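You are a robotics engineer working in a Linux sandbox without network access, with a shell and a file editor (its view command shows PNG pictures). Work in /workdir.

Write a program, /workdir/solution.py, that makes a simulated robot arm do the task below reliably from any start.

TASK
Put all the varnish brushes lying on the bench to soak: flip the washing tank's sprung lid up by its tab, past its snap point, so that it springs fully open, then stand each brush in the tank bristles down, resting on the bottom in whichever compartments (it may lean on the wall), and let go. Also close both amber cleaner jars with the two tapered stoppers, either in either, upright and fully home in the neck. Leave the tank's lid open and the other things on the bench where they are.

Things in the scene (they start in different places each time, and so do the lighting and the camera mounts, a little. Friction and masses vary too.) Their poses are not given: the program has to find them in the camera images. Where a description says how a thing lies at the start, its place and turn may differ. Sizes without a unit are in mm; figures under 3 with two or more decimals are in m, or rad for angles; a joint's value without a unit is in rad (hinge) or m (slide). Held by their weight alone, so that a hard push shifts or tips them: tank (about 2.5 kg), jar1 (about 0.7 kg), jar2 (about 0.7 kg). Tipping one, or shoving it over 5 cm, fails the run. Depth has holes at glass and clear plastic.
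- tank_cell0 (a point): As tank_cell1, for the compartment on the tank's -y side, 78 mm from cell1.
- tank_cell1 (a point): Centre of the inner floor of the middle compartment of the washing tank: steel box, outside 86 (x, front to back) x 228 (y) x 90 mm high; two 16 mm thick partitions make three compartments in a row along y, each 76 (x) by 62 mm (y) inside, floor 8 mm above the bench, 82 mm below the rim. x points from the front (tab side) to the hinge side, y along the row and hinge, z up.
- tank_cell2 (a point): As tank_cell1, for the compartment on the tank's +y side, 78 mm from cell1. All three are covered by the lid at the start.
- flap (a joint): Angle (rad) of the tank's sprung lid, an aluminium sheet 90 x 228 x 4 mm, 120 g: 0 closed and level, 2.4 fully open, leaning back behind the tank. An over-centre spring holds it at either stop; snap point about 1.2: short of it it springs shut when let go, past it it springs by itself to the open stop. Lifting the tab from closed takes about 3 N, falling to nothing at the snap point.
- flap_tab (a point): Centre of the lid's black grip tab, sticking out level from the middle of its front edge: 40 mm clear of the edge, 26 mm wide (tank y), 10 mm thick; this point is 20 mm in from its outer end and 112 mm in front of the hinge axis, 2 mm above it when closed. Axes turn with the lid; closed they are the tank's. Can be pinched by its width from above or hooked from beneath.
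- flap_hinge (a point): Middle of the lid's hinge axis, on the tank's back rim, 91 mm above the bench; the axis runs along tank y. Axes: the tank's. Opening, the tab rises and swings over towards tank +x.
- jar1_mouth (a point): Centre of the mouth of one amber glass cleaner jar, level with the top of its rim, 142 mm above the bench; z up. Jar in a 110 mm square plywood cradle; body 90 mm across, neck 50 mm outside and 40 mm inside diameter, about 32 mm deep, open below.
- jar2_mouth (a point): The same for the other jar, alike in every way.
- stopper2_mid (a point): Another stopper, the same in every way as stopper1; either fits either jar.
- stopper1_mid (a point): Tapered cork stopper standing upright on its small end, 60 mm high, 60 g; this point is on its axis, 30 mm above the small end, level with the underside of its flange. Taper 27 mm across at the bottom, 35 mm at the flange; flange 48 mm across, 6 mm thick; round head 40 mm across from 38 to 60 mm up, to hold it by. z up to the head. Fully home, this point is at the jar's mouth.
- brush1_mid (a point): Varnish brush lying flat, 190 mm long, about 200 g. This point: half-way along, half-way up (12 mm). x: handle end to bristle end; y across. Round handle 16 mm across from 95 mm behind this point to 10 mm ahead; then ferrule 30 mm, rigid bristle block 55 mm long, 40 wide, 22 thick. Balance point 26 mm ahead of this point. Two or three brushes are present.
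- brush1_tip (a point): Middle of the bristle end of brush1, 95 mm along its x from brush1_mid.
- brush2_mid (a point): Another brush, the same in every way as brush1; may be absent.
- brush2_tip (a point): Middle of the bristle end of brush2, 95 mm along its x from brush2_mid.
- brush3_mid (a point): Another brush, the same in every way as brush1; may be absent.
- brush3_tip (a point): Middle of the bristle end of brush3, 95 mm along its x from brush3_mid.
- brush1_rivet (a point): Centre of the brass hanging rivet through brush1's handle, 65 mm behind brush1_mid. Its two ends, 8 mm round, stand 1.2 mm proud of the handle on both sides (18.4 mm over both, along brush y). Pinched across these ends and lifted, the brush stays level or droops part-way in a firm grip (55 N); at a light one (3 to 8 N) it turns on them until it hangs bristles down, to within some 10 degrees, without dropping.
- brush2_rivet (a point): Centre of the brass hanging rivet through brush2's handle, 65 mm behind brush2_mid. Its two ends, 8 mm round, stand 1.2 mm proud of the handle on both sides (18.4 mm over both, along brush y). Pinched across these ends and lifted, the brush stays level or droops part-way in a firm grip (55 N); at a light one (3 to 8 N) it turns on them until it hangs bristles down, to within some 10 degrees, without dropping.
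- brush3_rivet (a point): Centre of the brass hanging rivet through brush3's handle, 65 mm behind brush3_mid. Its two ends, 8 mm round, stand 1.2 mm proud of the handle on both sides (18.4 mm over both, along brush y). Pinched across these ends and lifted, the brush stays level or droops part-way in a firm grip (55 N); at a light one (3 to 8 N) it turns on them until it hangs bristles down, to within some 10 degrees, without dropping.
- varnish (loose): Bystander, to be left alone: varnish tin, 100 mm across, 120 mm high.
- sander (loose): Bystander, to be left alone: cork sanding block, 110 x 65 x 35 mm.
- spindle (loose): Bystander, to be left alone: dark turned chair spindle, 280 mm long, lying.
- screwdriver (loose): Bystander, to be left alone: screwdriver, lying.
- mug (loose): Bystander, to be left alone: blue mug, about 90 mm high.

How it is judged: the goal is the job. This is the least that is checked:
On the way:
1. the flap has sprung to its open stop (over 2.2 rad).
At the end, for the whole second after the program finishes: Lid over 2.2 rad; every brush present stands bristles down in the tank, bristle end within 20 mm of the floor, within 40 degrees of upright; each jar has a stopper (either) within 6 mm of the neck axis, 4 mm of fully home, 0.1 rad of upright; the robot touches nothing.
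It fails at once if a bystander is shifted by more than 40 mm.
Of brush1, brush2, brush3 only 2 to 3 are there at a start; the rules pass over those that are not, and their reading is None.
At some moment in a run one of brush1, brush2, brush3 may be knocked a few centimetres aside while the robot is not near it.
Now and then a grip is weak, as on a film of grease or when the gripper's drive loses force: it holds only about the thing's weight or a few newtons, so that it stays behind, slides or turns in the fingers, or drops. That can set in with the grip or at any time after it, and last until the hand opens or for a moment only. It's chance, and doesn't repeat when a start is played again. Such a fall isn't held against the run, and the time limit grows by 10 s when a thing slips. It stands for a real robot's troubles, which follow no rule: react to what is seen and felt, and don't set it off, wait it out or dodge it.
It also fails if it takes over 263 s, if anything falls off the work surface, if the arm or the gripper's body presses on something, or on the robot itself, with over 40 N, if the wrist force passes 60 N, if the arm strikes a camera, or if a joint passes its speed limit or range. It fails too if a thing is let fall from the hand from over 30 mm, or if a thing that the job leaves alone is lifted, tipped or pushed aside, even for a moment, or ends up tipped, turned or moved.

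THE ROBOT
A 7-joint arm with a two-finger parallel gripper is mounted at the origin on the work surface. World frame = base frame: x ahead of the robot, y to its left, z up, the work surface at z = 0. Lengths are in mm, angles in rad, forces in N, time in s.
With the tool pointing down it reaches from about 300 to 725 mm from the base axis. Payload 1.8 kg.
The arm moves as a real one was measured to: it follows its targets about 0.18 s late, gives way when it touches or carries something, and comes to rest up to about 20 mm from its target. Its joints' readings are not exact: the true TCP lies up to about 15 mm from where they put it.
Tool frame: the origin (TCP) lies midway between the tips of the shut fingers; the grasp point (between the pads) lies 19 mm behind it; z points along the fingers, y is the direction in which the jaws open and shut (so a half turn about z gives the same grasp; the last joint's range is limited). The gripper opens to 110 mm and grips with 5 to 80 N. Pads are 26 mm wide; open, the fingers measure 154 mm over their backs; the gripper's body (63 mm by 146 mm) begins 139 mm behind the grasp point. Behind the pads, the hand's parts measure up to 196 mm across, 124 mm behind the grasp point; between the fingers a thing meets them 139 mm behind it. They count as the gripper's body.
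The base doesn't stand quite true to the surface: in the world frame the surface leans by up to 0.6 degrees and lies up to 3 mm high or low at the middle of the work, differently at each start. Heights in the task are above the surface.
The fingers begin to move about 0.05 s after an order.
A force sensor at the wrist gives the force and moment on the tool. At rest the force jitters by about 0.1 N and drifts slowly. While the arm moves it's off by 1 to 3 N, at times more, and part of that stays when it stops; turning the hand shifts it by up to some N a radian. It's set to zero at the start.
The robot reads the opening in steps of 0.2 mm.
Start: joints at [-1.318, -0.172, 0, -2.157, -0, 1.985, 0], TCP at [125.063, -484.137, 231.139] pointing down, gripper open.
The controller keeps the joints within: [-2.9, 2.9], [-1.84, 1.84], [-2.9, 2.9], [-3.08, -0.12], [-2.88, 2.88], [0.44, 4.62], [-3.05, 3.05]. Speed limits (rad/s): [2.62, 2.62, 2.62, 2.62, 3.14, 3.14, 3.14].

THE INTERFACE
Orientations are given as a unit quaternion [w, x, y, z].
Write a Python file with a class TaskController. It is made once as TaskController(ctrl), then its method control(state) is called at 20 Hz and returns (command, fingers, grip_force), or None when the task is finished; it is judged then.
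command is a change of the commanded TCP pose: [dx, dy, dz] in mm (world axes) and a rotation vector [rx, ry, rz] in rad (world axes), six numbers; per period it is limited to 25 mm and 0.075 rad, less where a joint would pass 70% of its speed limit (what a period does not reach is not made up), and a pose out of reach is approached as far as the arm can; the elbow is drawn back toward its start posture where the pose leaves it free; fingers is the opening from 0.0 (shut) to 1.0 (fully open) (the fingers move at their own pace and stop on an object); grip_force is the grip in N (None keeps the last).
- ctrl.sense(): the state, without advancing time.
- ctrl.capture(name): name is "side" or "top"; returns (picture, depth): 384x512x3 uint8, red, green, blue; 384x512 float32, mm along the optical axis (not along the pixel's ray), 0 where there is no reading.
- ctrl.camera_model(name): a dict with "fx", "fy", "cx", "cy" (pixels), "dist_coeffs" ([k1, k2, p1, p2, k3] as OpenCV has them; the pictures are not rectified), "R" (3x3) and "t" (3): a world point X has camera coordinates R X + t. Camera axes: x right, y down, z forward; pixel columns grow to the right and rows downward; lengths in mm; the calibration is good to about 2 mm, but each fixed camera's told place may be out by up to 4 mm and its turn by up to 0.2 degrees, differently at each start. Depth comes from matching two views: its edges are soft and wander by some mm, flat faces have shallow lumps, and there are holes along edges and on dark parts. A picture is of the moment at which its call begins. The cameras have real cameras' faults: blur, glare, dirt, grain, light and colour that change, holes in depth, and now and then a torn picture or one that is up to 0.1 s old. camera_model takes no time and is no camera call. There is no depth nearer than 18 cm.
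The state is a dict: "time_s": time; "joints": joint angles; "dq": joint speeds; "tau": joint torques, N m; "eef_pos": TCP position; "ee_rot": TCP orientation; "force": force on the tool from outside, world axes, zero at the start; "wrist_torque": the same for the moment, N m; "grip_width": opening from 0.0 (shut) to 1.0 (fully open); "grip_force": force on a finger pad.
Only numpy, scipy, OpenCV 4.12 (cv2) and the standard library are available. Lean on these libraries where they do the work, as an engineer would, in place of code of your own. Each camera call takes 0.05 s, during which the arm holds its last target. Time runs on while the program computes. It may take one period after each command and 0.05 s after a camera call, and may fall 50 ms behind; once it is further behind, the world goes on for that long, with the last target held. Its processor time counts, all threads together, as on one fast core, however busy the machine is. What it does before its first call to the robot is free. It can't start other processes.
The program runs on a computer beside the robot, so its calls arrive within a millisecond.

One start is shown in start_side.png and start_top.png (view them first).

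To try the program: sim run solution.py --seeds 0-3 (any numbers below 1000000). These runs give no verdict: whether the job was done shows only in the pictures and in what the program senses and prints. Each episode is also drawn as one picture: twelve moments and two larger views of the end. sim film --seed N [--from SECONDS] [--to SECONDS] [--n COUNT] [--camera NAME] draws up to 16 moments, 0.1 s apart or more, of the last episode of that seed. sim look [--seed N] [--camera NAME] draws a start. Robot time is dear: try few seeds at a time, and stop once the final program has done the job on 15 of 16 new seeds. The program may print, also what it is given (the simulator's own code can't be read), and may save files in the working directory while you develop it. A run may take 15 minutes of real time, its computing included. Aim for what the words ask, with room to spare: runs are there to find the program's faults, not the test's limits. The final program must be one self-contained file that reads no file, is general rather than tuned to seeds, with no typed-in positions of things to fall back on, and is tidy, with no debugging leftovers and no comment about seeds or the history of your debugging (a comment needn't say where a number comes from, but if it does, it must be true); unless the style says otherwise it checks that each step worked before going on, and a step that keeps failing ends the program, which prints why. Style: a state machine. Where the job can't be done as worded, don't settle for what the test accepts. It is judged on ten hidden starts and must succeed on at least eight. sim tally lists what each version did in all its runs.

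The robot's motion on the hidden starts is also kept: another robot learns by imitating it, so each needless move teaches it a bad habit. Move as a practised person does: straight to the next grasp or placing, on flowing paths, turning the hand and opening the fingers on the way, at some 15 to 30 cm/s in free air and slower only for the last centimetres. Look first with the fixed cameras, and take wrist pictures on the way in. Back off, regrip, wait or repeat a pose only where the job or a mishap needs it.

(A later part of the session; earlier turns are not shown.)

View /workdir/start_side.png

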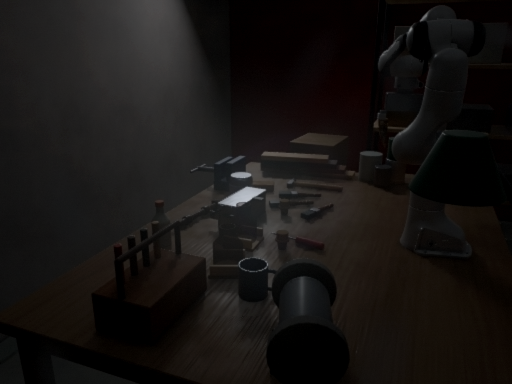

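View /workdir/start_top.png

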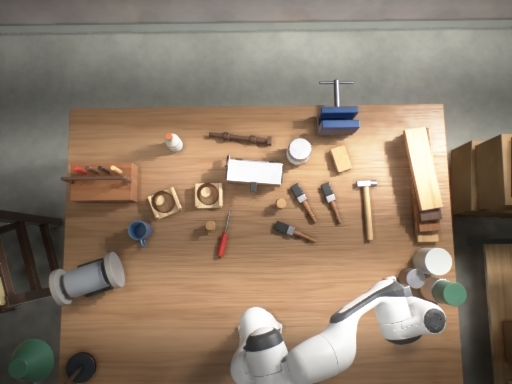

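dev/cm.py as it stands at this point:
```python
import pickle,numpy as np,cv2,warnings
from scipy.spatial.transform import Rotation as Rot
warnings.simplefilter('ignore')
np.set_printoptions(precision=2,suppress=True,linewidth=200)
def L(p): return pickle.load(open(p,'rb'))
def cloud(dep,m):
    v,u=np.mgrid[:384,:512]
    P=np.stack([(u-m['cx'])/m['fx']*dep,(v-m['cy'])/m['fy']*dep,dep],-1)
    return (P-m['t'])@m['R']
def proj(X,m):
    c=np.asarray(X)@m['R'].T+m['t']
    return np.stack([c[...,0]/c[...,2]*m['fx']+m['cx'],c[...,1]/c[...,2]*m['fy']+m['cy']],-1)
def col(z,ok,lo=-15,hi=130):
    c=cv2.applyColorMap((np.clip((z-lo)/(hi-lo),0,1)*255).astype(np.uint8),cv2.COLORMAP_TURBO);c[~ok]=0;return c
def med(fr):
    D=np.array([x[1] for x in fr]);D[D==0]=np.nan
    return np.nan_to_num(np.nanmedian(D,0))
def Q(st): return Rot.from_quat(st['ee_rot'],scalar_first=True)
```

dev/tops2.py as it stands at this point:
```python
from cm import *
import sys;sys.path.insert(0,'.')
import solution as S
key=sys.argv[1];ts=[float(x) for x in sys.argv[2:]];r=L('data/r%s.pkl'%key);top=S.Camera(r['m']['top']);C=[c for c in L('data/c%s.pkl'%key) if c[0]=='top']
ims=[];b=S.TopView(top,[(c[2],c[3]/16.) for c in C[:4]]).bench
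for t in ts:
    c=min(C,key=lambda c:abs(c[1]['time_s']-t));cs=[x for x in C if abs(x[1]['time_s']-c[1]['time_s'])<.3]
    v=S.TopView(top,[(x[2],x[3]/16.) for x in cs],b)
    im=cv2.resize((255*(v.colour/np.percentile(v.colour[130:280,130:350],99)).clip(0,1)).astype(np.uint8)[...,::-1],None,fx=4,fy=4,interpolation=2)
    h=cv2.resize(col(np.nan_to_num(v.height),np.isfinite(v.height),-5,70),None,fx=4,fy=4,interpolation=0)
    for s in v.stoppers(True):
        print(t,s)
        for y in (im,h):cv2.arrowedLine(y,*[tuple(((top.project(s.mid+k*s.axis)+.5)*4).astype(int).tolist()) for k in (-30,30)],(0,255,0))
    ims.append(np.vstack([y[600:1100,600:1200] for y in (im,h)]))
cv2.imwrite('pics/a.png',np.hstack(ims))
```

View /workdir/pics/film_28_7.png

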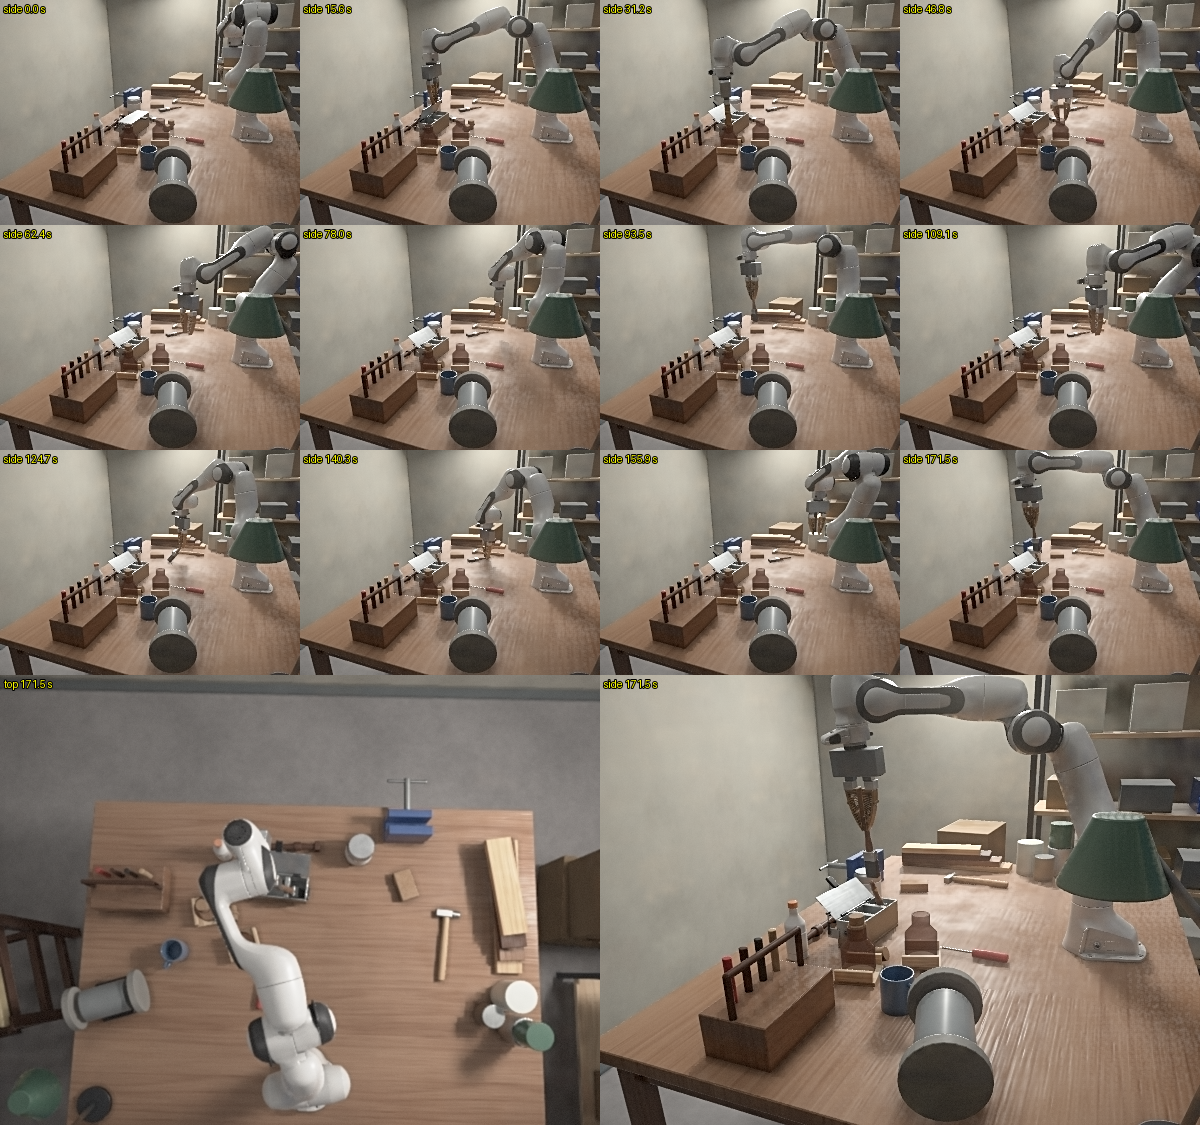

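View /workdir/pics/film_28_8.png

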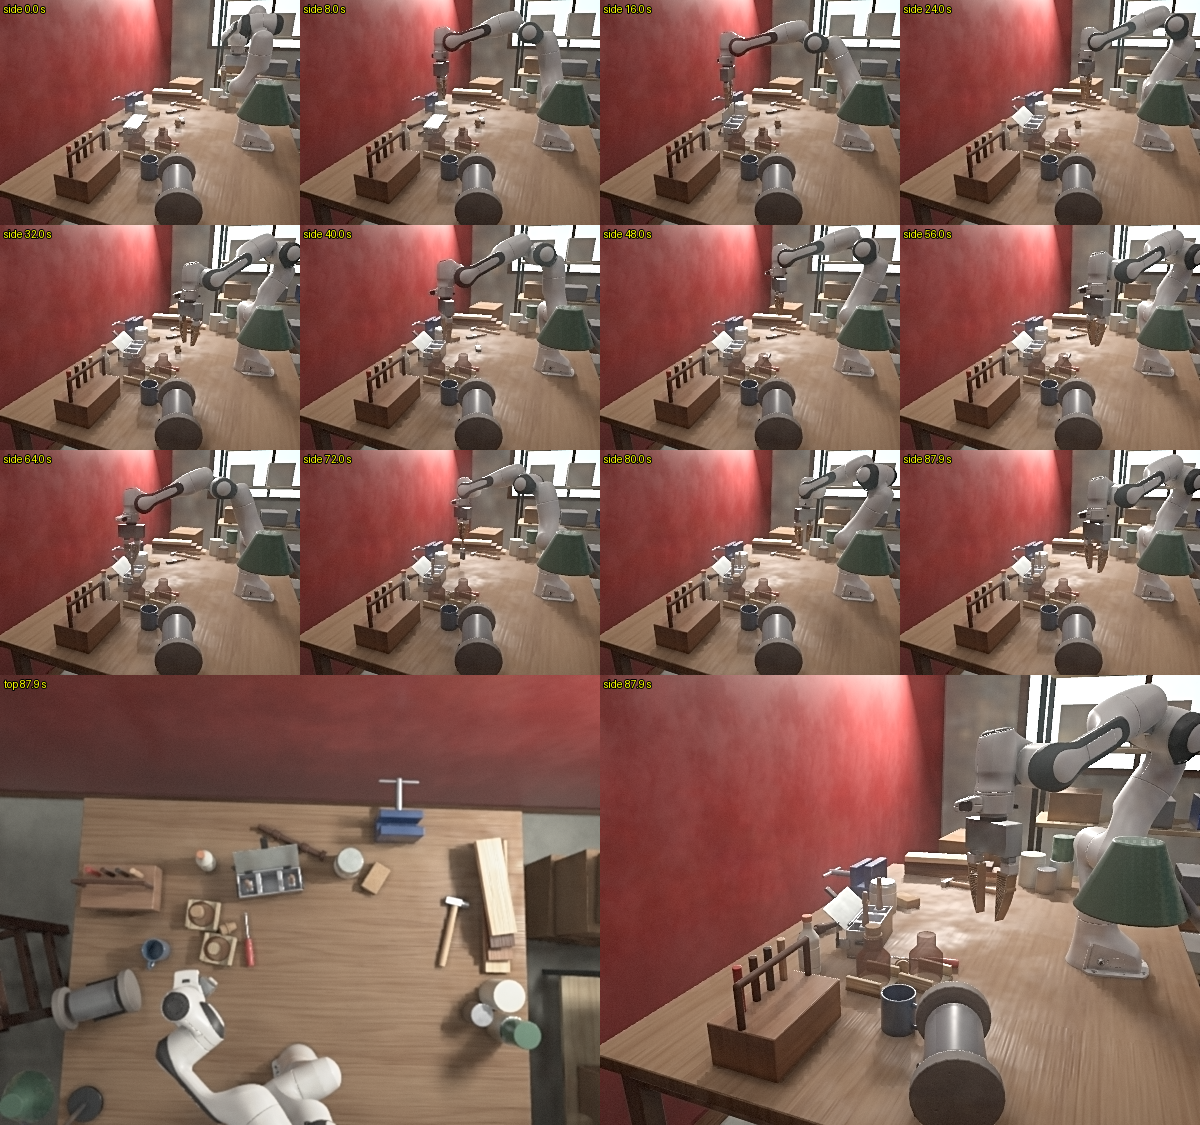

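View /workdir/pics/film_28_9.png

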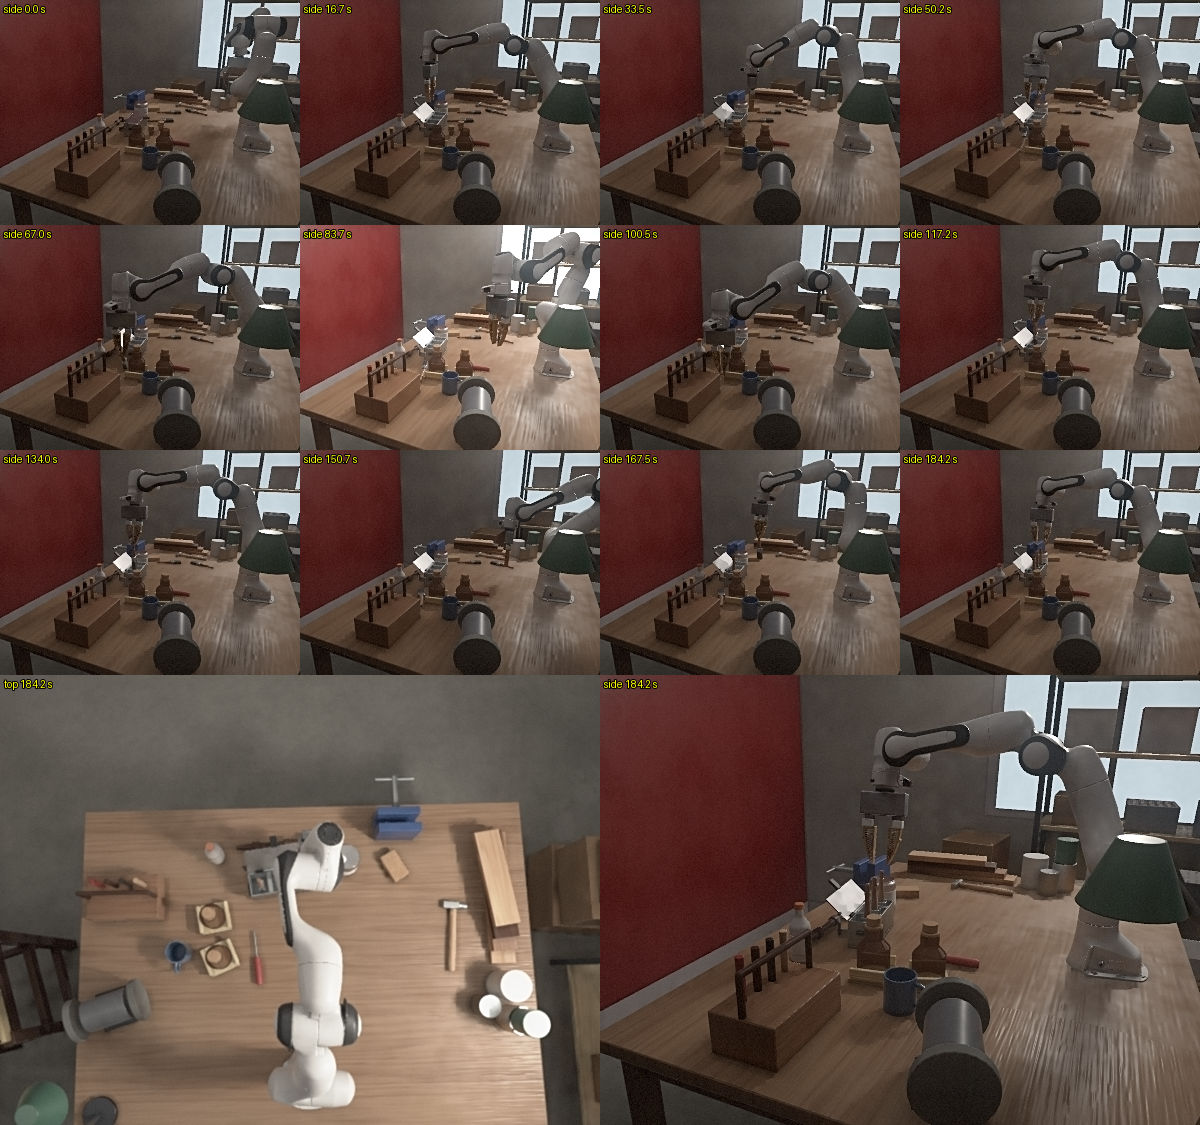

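```bash
cd /workdir && python dev/tops2.py 79_5975 24 48 && cp pics/a.png pics/b.png; python dev/tops2.py 203_5973 25 39 55; python - <<'E'
import sys;sys.path.insert(0,'dev')
from cm import *
for k in ['79_5975','203_5973','349_6060']:
    print(k,[round(c[1]['time_s'],1) for c in L('data/c%s.pkl'%k) if c[0]=='top'])
E
```

View /workdir/pics/a.png

View /workdir/pics/b.png

```text
25.0 Stopper(mid=array([431.04,  28.06,  30.  ]), axis=array([0., 0., 1.]))
79_5975 [0.1, 0.1, 0.1, 0.2, 10.1, 10.1, 10.2, 10.2, 10.2, 10.3, 23.4, 23.4, 23.5, 23.5, 23.6, 23.6, 26.1, 26.1, 26.1, 26.2, 26.2, 26.3, 30.2, 30.3, 30.4, 30.4, 30.4, 30.5, 40.2, 40.8, 41.4, 42.0, 49.5, 49.6, 49.6, 49.7, 49.7, 49.8, 51.3, 51.4, 51.4, 51.5, 51.5, 51.6, 55.5]
203_5973 [0.1, 0.1, 0.2, 0.2, 10.1, 10.2, 10.2, 10.3, 10.3, 10.4, 24.3, 24.4, 24.4, 24.5, 24.5, 24.6, 37.5, 37.5, 37.6, 37.6, 37.7, 37.8, 39.3, 39.4, 39.4, 39.5, 39.5, 39.5, 43.6, 43.7, 43.7, 43.8, 43.8, 43.9, 44.9, 45.5, 46.2, 53.9, 53.9, 54.0, 54.0, 54.1, 54.1, 55.9, 55.9]
349_6060 [0.0, 0.1, 0.1, 0.1, 10.3, 10.4, 10.4, 10.5, 10.5, 10.6, 23.9, 24.0, 24.0, 24.1, 24.1, 24.2, 30.9, 30.9, 32.2, 32.8, 33.4, 41.3, 41.4, 41.4, 41.5, 41.5, 41.6, 49.8, 49.8, 54.2, 54.3, 54.3, 54.4, 54.4, 54.5, 61.5, 61.5, 61.6, 61.6, 61.7, 61.7, 82.8, 82.9, 82.9, 83.0]
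```

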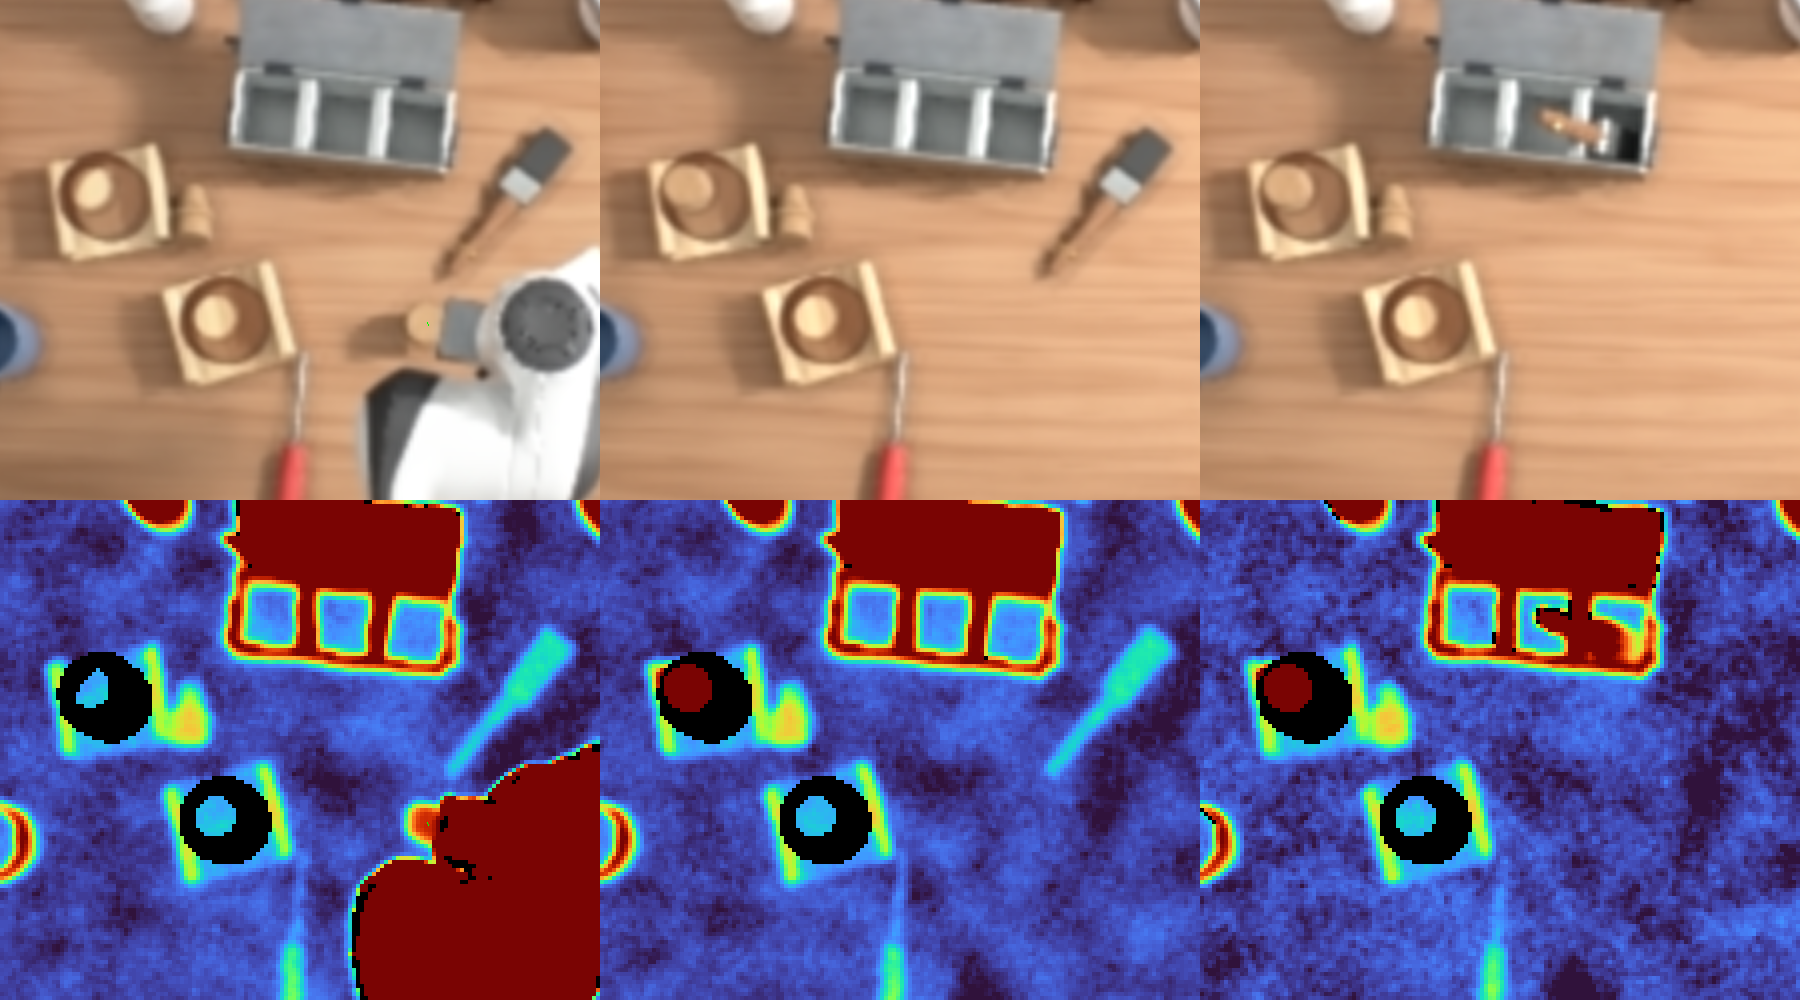

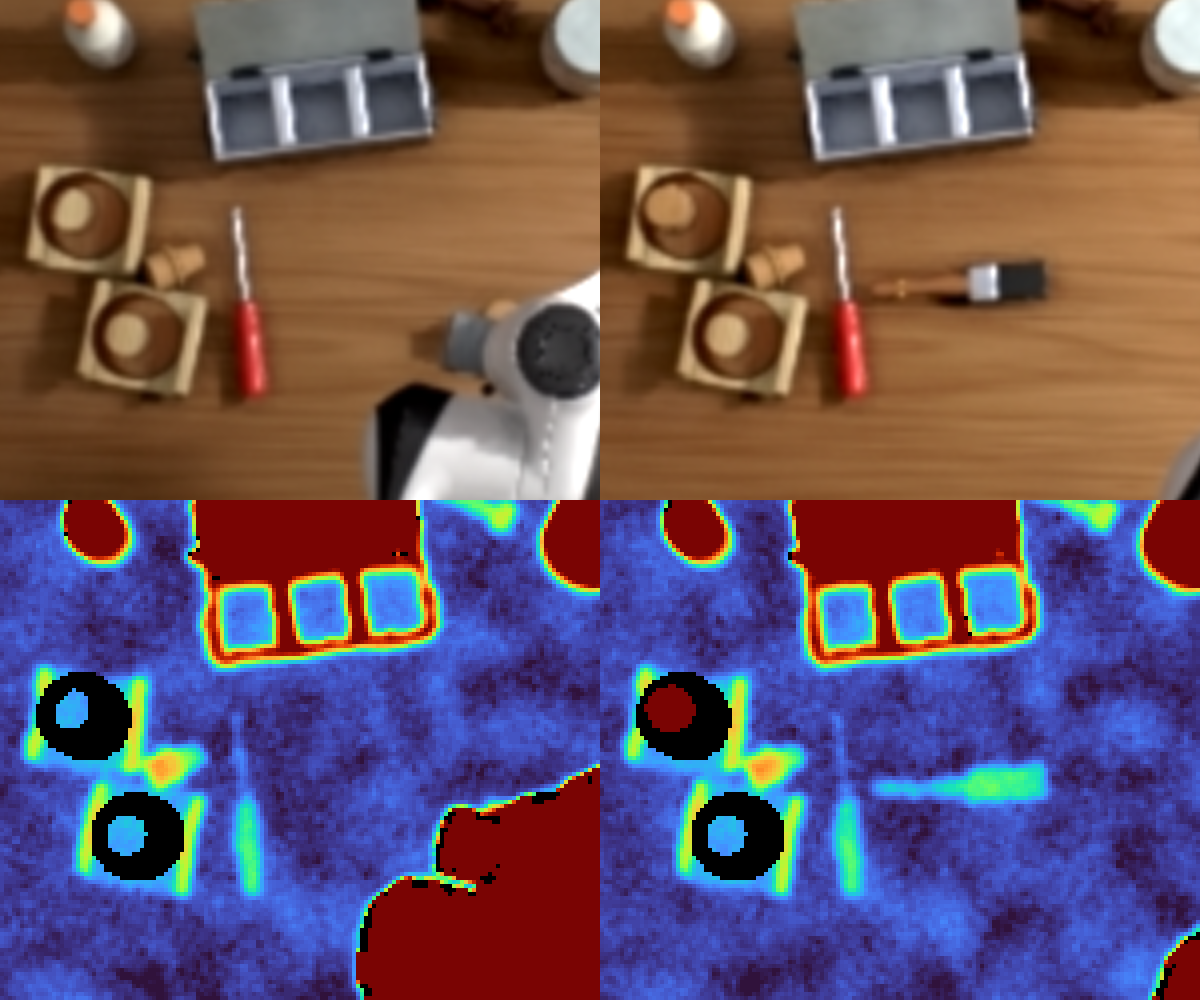

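```bash
cd /workdir && sed -e 's/600:1100,600:1200/480:980,560:1160/' dev/tops2.py > dev/tops3.py && python dev/tops3.py 349_6060 54 61.5 83; cat dev/cm.py dev/ed.py
```

View /workdir/pics/a.png

```text
import pickle,numpy as np,cv2,warnings
from scipy.spatial.transform import Rotation as Rot
warnings.simplefilter('ignore')
np.set_printoptions(precision=2,suppress=True,linewidth=200)
def L(p): return pickle.load(open(p,'rb'))
def cloud(dep,m):
    v,u=np.mgrid[:384,:512]
    P=np.stack([(u-m['cx'])/m['fx']*dep,(v-m['cy'])/m['fy']*dep,dep],-1)
    return (P-m['t'])@m['R']
def proj(X,m):
    c=np.asarray(X)@m['R'].T+m['t']
    return np.stack([c[...,0]/c[...,2]*m['fx']+m['cx'],c[...,1]/c[...,2]*m['fy']+m['cy']],-1)
def col(z,ok,lo=-15,hi=130):
    c=cv2.applyColorMap((np.clip((z-lo)/(hi-lo),0,1)*255).astype(np.uint8),cv2.COLORMAP_TURBO);c[~ok]=0;return c
def med(fr):
    D=np.array([x[1] for x in fr]);D[D==0]=np.nan
    return np.nan_to_num(np.nanmedian(D,0))
def Q(st): return Rot.from_quat(st['ee_rot'],scalar_first=True)
def sub(s,a,b,n=1):
    assert s.count(a)>=1,a
    return s.replace(a,b)
def between(s,a,b,new):
    i=s.index(a);j=s.index(b,i);return s[:i]+new+s[j:]
```

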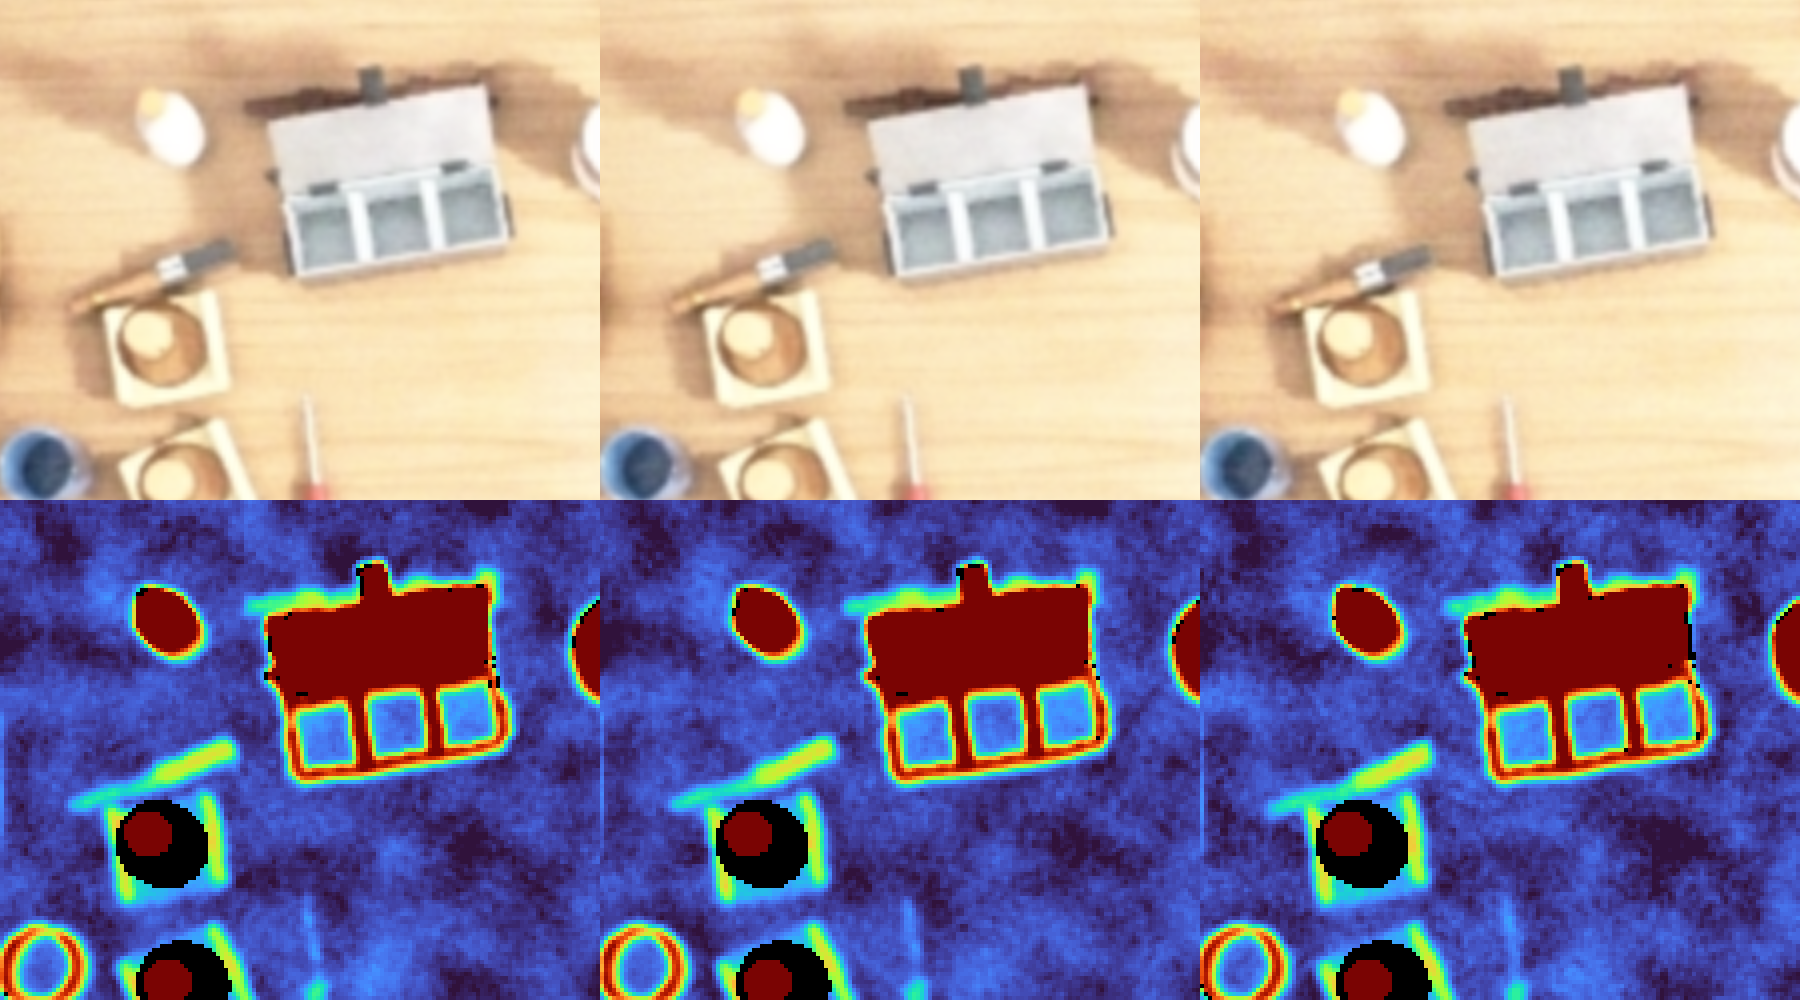

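```bash
cd /workdir && python - <<'E'
import sys;sys.path.insert(0,'dev')
from cm import *
r=L('data/r349_6060.pkl');print(r['tank'])
for l in r['log'][::10]:
    t=l['st']['time_s']
    if 54<t<136 and (l['grip']>0 and l['op']<1): print('%.1f'%t,l['ref'],l['f'],'%.1f'%(l['st']['grip_width']*110+.135*l['st']['grip_force']),l['grip'],np.array(l['st']['wrist_torque']))
E
```

```text
[672.93  90.34   0.14]
66.1 [608.1  413.44  20.07   1.9    0.  ] [ 0.32  0.3  -0.43] 14.9 5.5 [-0.03 -0.12  0.  ]
66.6 [612.03 401.86  95.52   1.9    0.  ] [ 0.29  1.08 -0.92] 14.9 5.5 [ 0.02  0.02 -0.01]
67.1 [628.4  353.52 161.46   1.9    0.  ] [ 0.42 -0.12 -2.27] 14.7 5.5 [-0.06 -0.03 -0.01]
67.7 [651.87 282.91 205.28   1.89   0.  ] [ 0.52 -0.39 -1.62] 18.1 40.0 [-0.31 -0.09 -0.  ]
68.2 [659.18 200.   268.38   1.76   0.09] [-0.04  1.09 -1.37] 18.1 40.0 [-0.15 -0.05  0.01]
68.7 [661.67 168.38 261.79   1.71   0.08] [0.   1.49 0.11] 18.1 40.0 [-0.51 -0.1  -0.03]
69.2 [659.67 169.91 237.19   1.71   0.03] [-1.68  4.23 11.44] 18.1 40.0 [ 1.01  0.75 -0.05]
69.7 [659.67 169.91 260.75   1.71   0.03] [-0.52  3.06  0.06] 18.1 40.0 [-0.17 -0.03 -0.01]
70.3 [659.67 169.91 272.14   1.71   0.03] [0.12 2.43 0.18] 18.1 40.0 [-0.17 -0.07 -0.01]
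70.9 [669.81 169.79 260.76   1.71   0.04] [0.32 0.13 0.  ] 18.1 40.0 [-0.15 -0.02 -0.01]
71.4 [673.59 169.75 224.34   1.71   0.05] [ 0.28 -0.41  0.13] 18.1 40.0 [-0.2  -0.07 -0.02]
71.9 [674.94 171.26 257.15   1.71   0.05] [ 0.38 -0.47 -0.68] 18.1 40.0 [-0.22 -0.08 -0.02]
72.4 [674.94 171.26 272.25   1.71   0.05] [-0.02 -0.29 -0.12] 18.1 40.0 [-0.2   0.01 -0.01]
73.0 [664.3  168.72 266.78   1.71   0.01] [ 1.02 -0.47 -0.45] 18.1 40.0 [-0.2  -0.13 -0.02]
73.5 [649.99 165.29 237.35   1.71  -0.05] [-0.91  0.22  0.13] 18.1 40.0 [ 0.12  0.05 -0.02]
74.0 [650.61 166.81 250.28   1.71  -0.05] [-0.99  0.36  0.04] 18.1 40.0 [ 0.13  0.04 -0.02]
74.5 [650.61 166.81 272.99   1.71  -0.05] [-0.34  0.13  0.52] 18.1 40.0 [ 0.09  0.01 -0.01]
75.2 [650.82 177.52 278.12   1.73  -0.05] [-0.52 -0.32 -0.39] 18.1 40.0 [-0.01 -0.   -0.02]
75.7 [652.51 262.54 239.5    1.87  -0.01] [-1.74  1.24  1.36] 18.1 40.0 [ 0.07  0.01 -0.03]
76.2 [649.57 291.04 192.13   1.9    0.  ] [-0.26 -0.43 -0.38] 14.9 5.5 [-0.18 -0.1  -0.02]
76.7 [637.57 326.46 179.55   1.9    0.  ] [-1.07  0.48 -0.52] 14.9 5.5 [-0.04 -0.04 -0.02]
77.2 [626.74 358.43 158.44   1.9    0.  ] [-1.11 -0.24  0.42] 14.9 5.5 [-0.03 -0.03 -0.01]
77.7 [617.92 384.46 129.64   1.9    0.  ] [-1.21  0.45  9.  ] 14.9 5.5 [ 0.15  0.26 -0.02]
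78.2 [611.67 402.93  94.94   1.9    0.  ] [-1.26  0.46  1.79] 14.7 5.5 [ 0.01  0.03 -0.02]
78.7 [608.37 412.67  56.48   1.9    0.  ] [-0.42 -0.13  2.33] 14.7 5.5 [ 0.06  0.05 -0.03]
79.2 [608.14 413.35  20.73   1.9    0.  ] [-1.4   0.81  0.69] 14.9 5.5 [-0.   -0.02 -0.03]
87.5 [602.81 418.82  18.97   1.88   0.  ] [ 0.58 -0.14 -0.05] 14.9 5.5 [ 0.04 -0.11 -0.01]
88.0 [606.24 408.24  94.59   1.88   0.  ] [ 0.67  0.62 -0.94] 14.9 5.5 [ 0.01  0.01 -0.01]
88.5 [621.68 360.61 161.27   1.88   0.  ] [ 1.14 -0.07 -0.68] 14.7 5.5 [-0.03 -0.05 -0.01]
89.0 [644.5  289.88 204.38   1.88   0.  ] [ 0.01 -0.84 -1.6 ] 14.9 40.0 [-0.03 -0.05 -0.01]
89.6 [655.66 212.89 264.68   1.78   0.08] [ 0.15 -1.47 -0.74] 18.1 40.0 [-0.26 -0.04 -0.02]
90.1 [661.62 168.67 266.05   1.71   0.11] [ 0.65 -2.88 -2.47] 18.1 40.0 [-0.84 -0.13 -0.01]
90.6 [661.79 167.55 237.23   1.71   0.  ] [-0.15  2.36  0.35] 18.1 40.0 [-0.07 -0.02 -0.02]
91.1 [659.48 168.74 254.71   1.71   0.  ] [-0.81  1.68 -0.06] 18.1 40.0 [-0.08 -0.02 -0.01]
91.6 [659.48 168.74 273.67   1.71   0.  ] [-0.36  2.31  0.57] 18.1 40.0 [-0.06 -0.02 -0.01]
92.3 [665.55 168.73 267.4    1.71  -0.02] [-0.97  1.91  0.78] 18.1 40.0 [-0.07  0.05 -0.  ]
92.8 [673.74 168.71 233.23   1.71  -0.05] [ 0.92 -0.44  0.15] 18.1 40.0 [ 0.06 -0.02 -0.02]
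93.3 [674.72 168.91 255.76   1.71  -0.05] [ 0.67 -0.   -0.51] 18.1 40.0 [ 0.13  0.03 -0.02]
93.8 [674.72 168.91 274.72   1.71  -0.05] [0.81 0.04 0.13] 18.1 40.0 [ 0.1   0.02 -0.02]
94.4 [667.28 167.82 270.15   1.71  -0.05] [ 1.12  0.38 -0.16] 18.1 40.0 [ 0.14 -0.05 -0.01]
94.9 [650.   165.28 241.38   1.71  -0.05] [-1.56  0.24 -0.03] 18.1 40.0 [ 0.14  0.07 -0.02]
95.4 [651.03 166.57 248.54   1.71  -0.05] [-0.35  0.09 -0.45] 18.1 40.0 [ 0.07  0.07 -0.02]
95.9 [651.03 166.57 274.54   1.71  -0.05] [-0.95  0.46  0.42] 18.1 40.0 [ 0.11  0.01 -0.02]
96.6 [650.74 173.13 277.78   1.72  -0.05] [-0.45  0.07 -0.85] 18.1 40.0 [ 0.1  -0.02 -0.02]
97.1 [647.03 257.71 247.93   1.84  -0.01] [0.31 0.8  0.78] 18.1 40.0 [ 0.06  0.01 -0.02]
97.6 [644.36 290.64 196.52   1.88   0.  ] [-0.46  0.53 -0.28] 14.9 5.5 [ 0.   -0.07 -0.02]
98.1 [633.32 324.71 183.93   1.88   0.  ] [-0.49 -0.21  0.29] 14.9 5.5 [-0.01 -0.03 -0.02]
98.6 [622.59 357.78 164.55   1.88   0.  ] [-0.13 -0.02  0.62] 14.9 5.5 [-0.06 -0.04 -0.02]
99.1 [613.69 385.26 137.16   1.88   0.  ] [-0.91  0.77  6.  ] 14.9 5.5 [ 0.    0.17 -0.02]
99.6 [607.14 405.44 103.47   1.88   0.  ] [-1.13  1.66  4.33] 14.7 5.5 [ 0.21  0.08 -0.03]
100.1 [603.38 417.05  65.58   1.88   0.  ] [-0.89 -0.18  1.69] 14.7 5.5 [-0.2  -0.09 -0.03]
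100.6 [602.67 419.25  26.48   1.88   0.  ] [-0.8   0.19  1.87] 14.9 5.5 [-0.   -0.01 -0.03]
109.0 [598.38 424.55   6.41   1.87   0.  ] [0.04 0.04 0.23] 14.9 5.5 [ 0.01 -0.17  0.01]
109.5 [599.56 420.68  64.7    1.87   0.  ] [-0.14 -0.57 -2.24] 14.9 5.5 [-0.01 -0.01 -0.01]
110.0 [611.19 382.55 137.95   1.87   0.  ] [-0.03 -0.59 -1.36] 15.2 5.5 [ 0.01 -0.01 -0.01]
110.5 [631.86 314.8  181.49   1.87   0.  ] [-1.5   0.02 -1.13] 15.2 5.5 [ 0.04 -0.02 -0.01]
111.0 [648.42 240.34 250.6    1.8    0.05] [-2.03  2.19 -2.4 ] 18.3 40.0 [ 0.09  0.01 -0.02]
111.6 [661.55 169.12 267.82   1.71   0.13] [-0.33 -2.37 -1.81] 18.3 40.0 [-0.71 -0.15 -0.02]
112.1 [661.41 170.17 247.88   1.71   0.26] [-0.14 -0.98  0.27] 18.3 40.0 [-0.74 -0.13 -0.01]
112.6 [659.32 174.25 230.92   1.71   0.26] [-1.29  0.4   8.21] 18.3 40.0 [-0.16  0.69  0.05]
113.1 [659.32 174.25 259.86   1.71   0.26] [-0.33 -0.16 -0.9 ] 18.3 40.0 [-0.86 -0.13 -0.02]
113.8 [659.36 174.24 265.11   1.71   0.26] [ 0.38 -0.5  -0.27] 18.3 40.0 [-0.89 -0.12 -0.01]
114.3 [672.68 171.71 251.49   1.71   0.23] [ 0.48 -0.21  1.2 ] 18.3 40.0 [-0.7  -0.14 -0.03]
114.8 [672.52 172.69 230.56   1.71   0.23] [-0.71  0.7   9.22] 18.3 40.0 [0.01 0.54 0.02]
115.3 [672.52 172.69 257.25   1.71   0.23] [-0.34 -0.3  -0.45] 18.3 40.0 [-0.77 -0.13 -0.02]
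115.9 [672.52 172.69 265.31   1.71   0.23] [ 0.13  0.16 -0.07] 18.3 40.0 [-0.73 -0.12 -0.02]
116.4 [655.24 169.12 259.21   1.71   0.21] [-0.05  0.27  0.15] 18.3 40.0 [-0.71 -0.18 -0.02]
116.9 [649.6  167.95 224.34   1.71   0.21] [-1.01 -0.53 -0.15] 18.3 40.0 [-0.66 -0.11 -0.02]
117.4 [649.21 169.26 246.34   1.71   0.21] [-0.21 -0.19 -0.01] 18.3 40.0 [-0.64 -0.07 -0.01]
117.9 [649.21 169.26 265.31   1.71   0.21] [-0.27 -0.38  0.44] 18.3 40.0 [-0.67 -0.09 -0.02]
118.6 [648.17 181.8  276.43   1.73   0.18] [ 0.08 -1.86 -0.63] 18.3 40.0 [-0.78 -0.15 -0.04]
119.1 [640.83 269.55 239.62   1.84   0.04] [-1.02  1.64  0.97] 18.3 40.0 [-0.19 -0.09 -0.02]
119.6 [637.66 295.8  188.61   1.87   0.  ] [ 0.48  0.77 -0.44] 15.2 5.5 [-0.02 -0.09 -0.01]
120.1 [627.21 330.05 176.06   1.87   0.  ] [-0.35 -0.08  0.17] 15.2 5.5 [ 0.   -0.02 -0.01]
120.6 [617.06 363.3  156.67   1.87   0.  ] [-0.23  0.    0.37] 15.2 5.5 [-0.   -0.05 -0.02]
121.1 [608.63 390.94 129.29   1.87   0.  ] [-0.36  1.31  3.52] 15.2 5.5 [ 0.24  0.02 -0.04]
121.6 [602.44 411.22  95.6    1.87   0.  ] [-0.29  0.88  3.39] 15.2 5.5 [ 0.13  0.05 -0.02]
122.1 [598.88 422.9   57.71   1.87   0.  ] [-0.54  0.04  2.69] 14.9 5.5 [ 0.06  0.   -0.01]
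122.6 [598.19 425.16  19.01   1.87   0.  ] [-0.97  0.2   0.87] 14.9 5.5 [ 0.   -0.07 -0.02]
131.0 [598.4  428.14  10.94   1.82   0.  ] [ 0.09 -0.66 -0.41] 14.9 5.5 [-0.08 -0.13 -0.  ]
131.5 [600.7  419.14  82.02   1.82   0.  ] [-0.96 -0.35 -0.44] 14.9 5.5 [ 0.04 -0.01 -0.01]
132.0 [612.54 372.94 150.42   1.82   0.  ] [-0.79  0.46 -1.98] 15.2 5.5 [ 0.01 -0.03 -0.  ]
132.5 [631.42 299.16 194.13   1.82   0.  ] [-0.59 -0.62 -1.04] 15.2 40.0 [-0.07 -0.03  0.  ]
133.1 [648.72 224.8  260.44   1.76   0.07] [-0.05  0.81 -1.  ] 16.6 40.0 [-0.17 -0.1   0.  ]
133.6 [661.59 168.89 265.66   1.71   0.13] [-0.24 -1.86 -1.75] 16.6 40.0 [-0.66 -0.12 -0.01]
134.1 [661.59 168.9  233.23   1.71   0.13] [-0.2   1.63 -0.44] 16.6 40.0 [-0.44 -0.08 -0.01]
134.6 [660.13 171.42 254.1    1.71   0.13] [-0.03  1.47 -0.86] 16.6 40.0 [-0.48 -0.06 -0.01]
135.1 [660.13 171.42 273.06   1.71   0.13] [-0.07  1.56  0.29] 16.6 40.0 [-0.46 -0.06 -0.  ]
135.8 [666.04 170.78 266.72   1.71   0.1 ] [-0.35  1.46  0.72] 16.6 40.0 [-0.44 -0.03 -0.  ]
```

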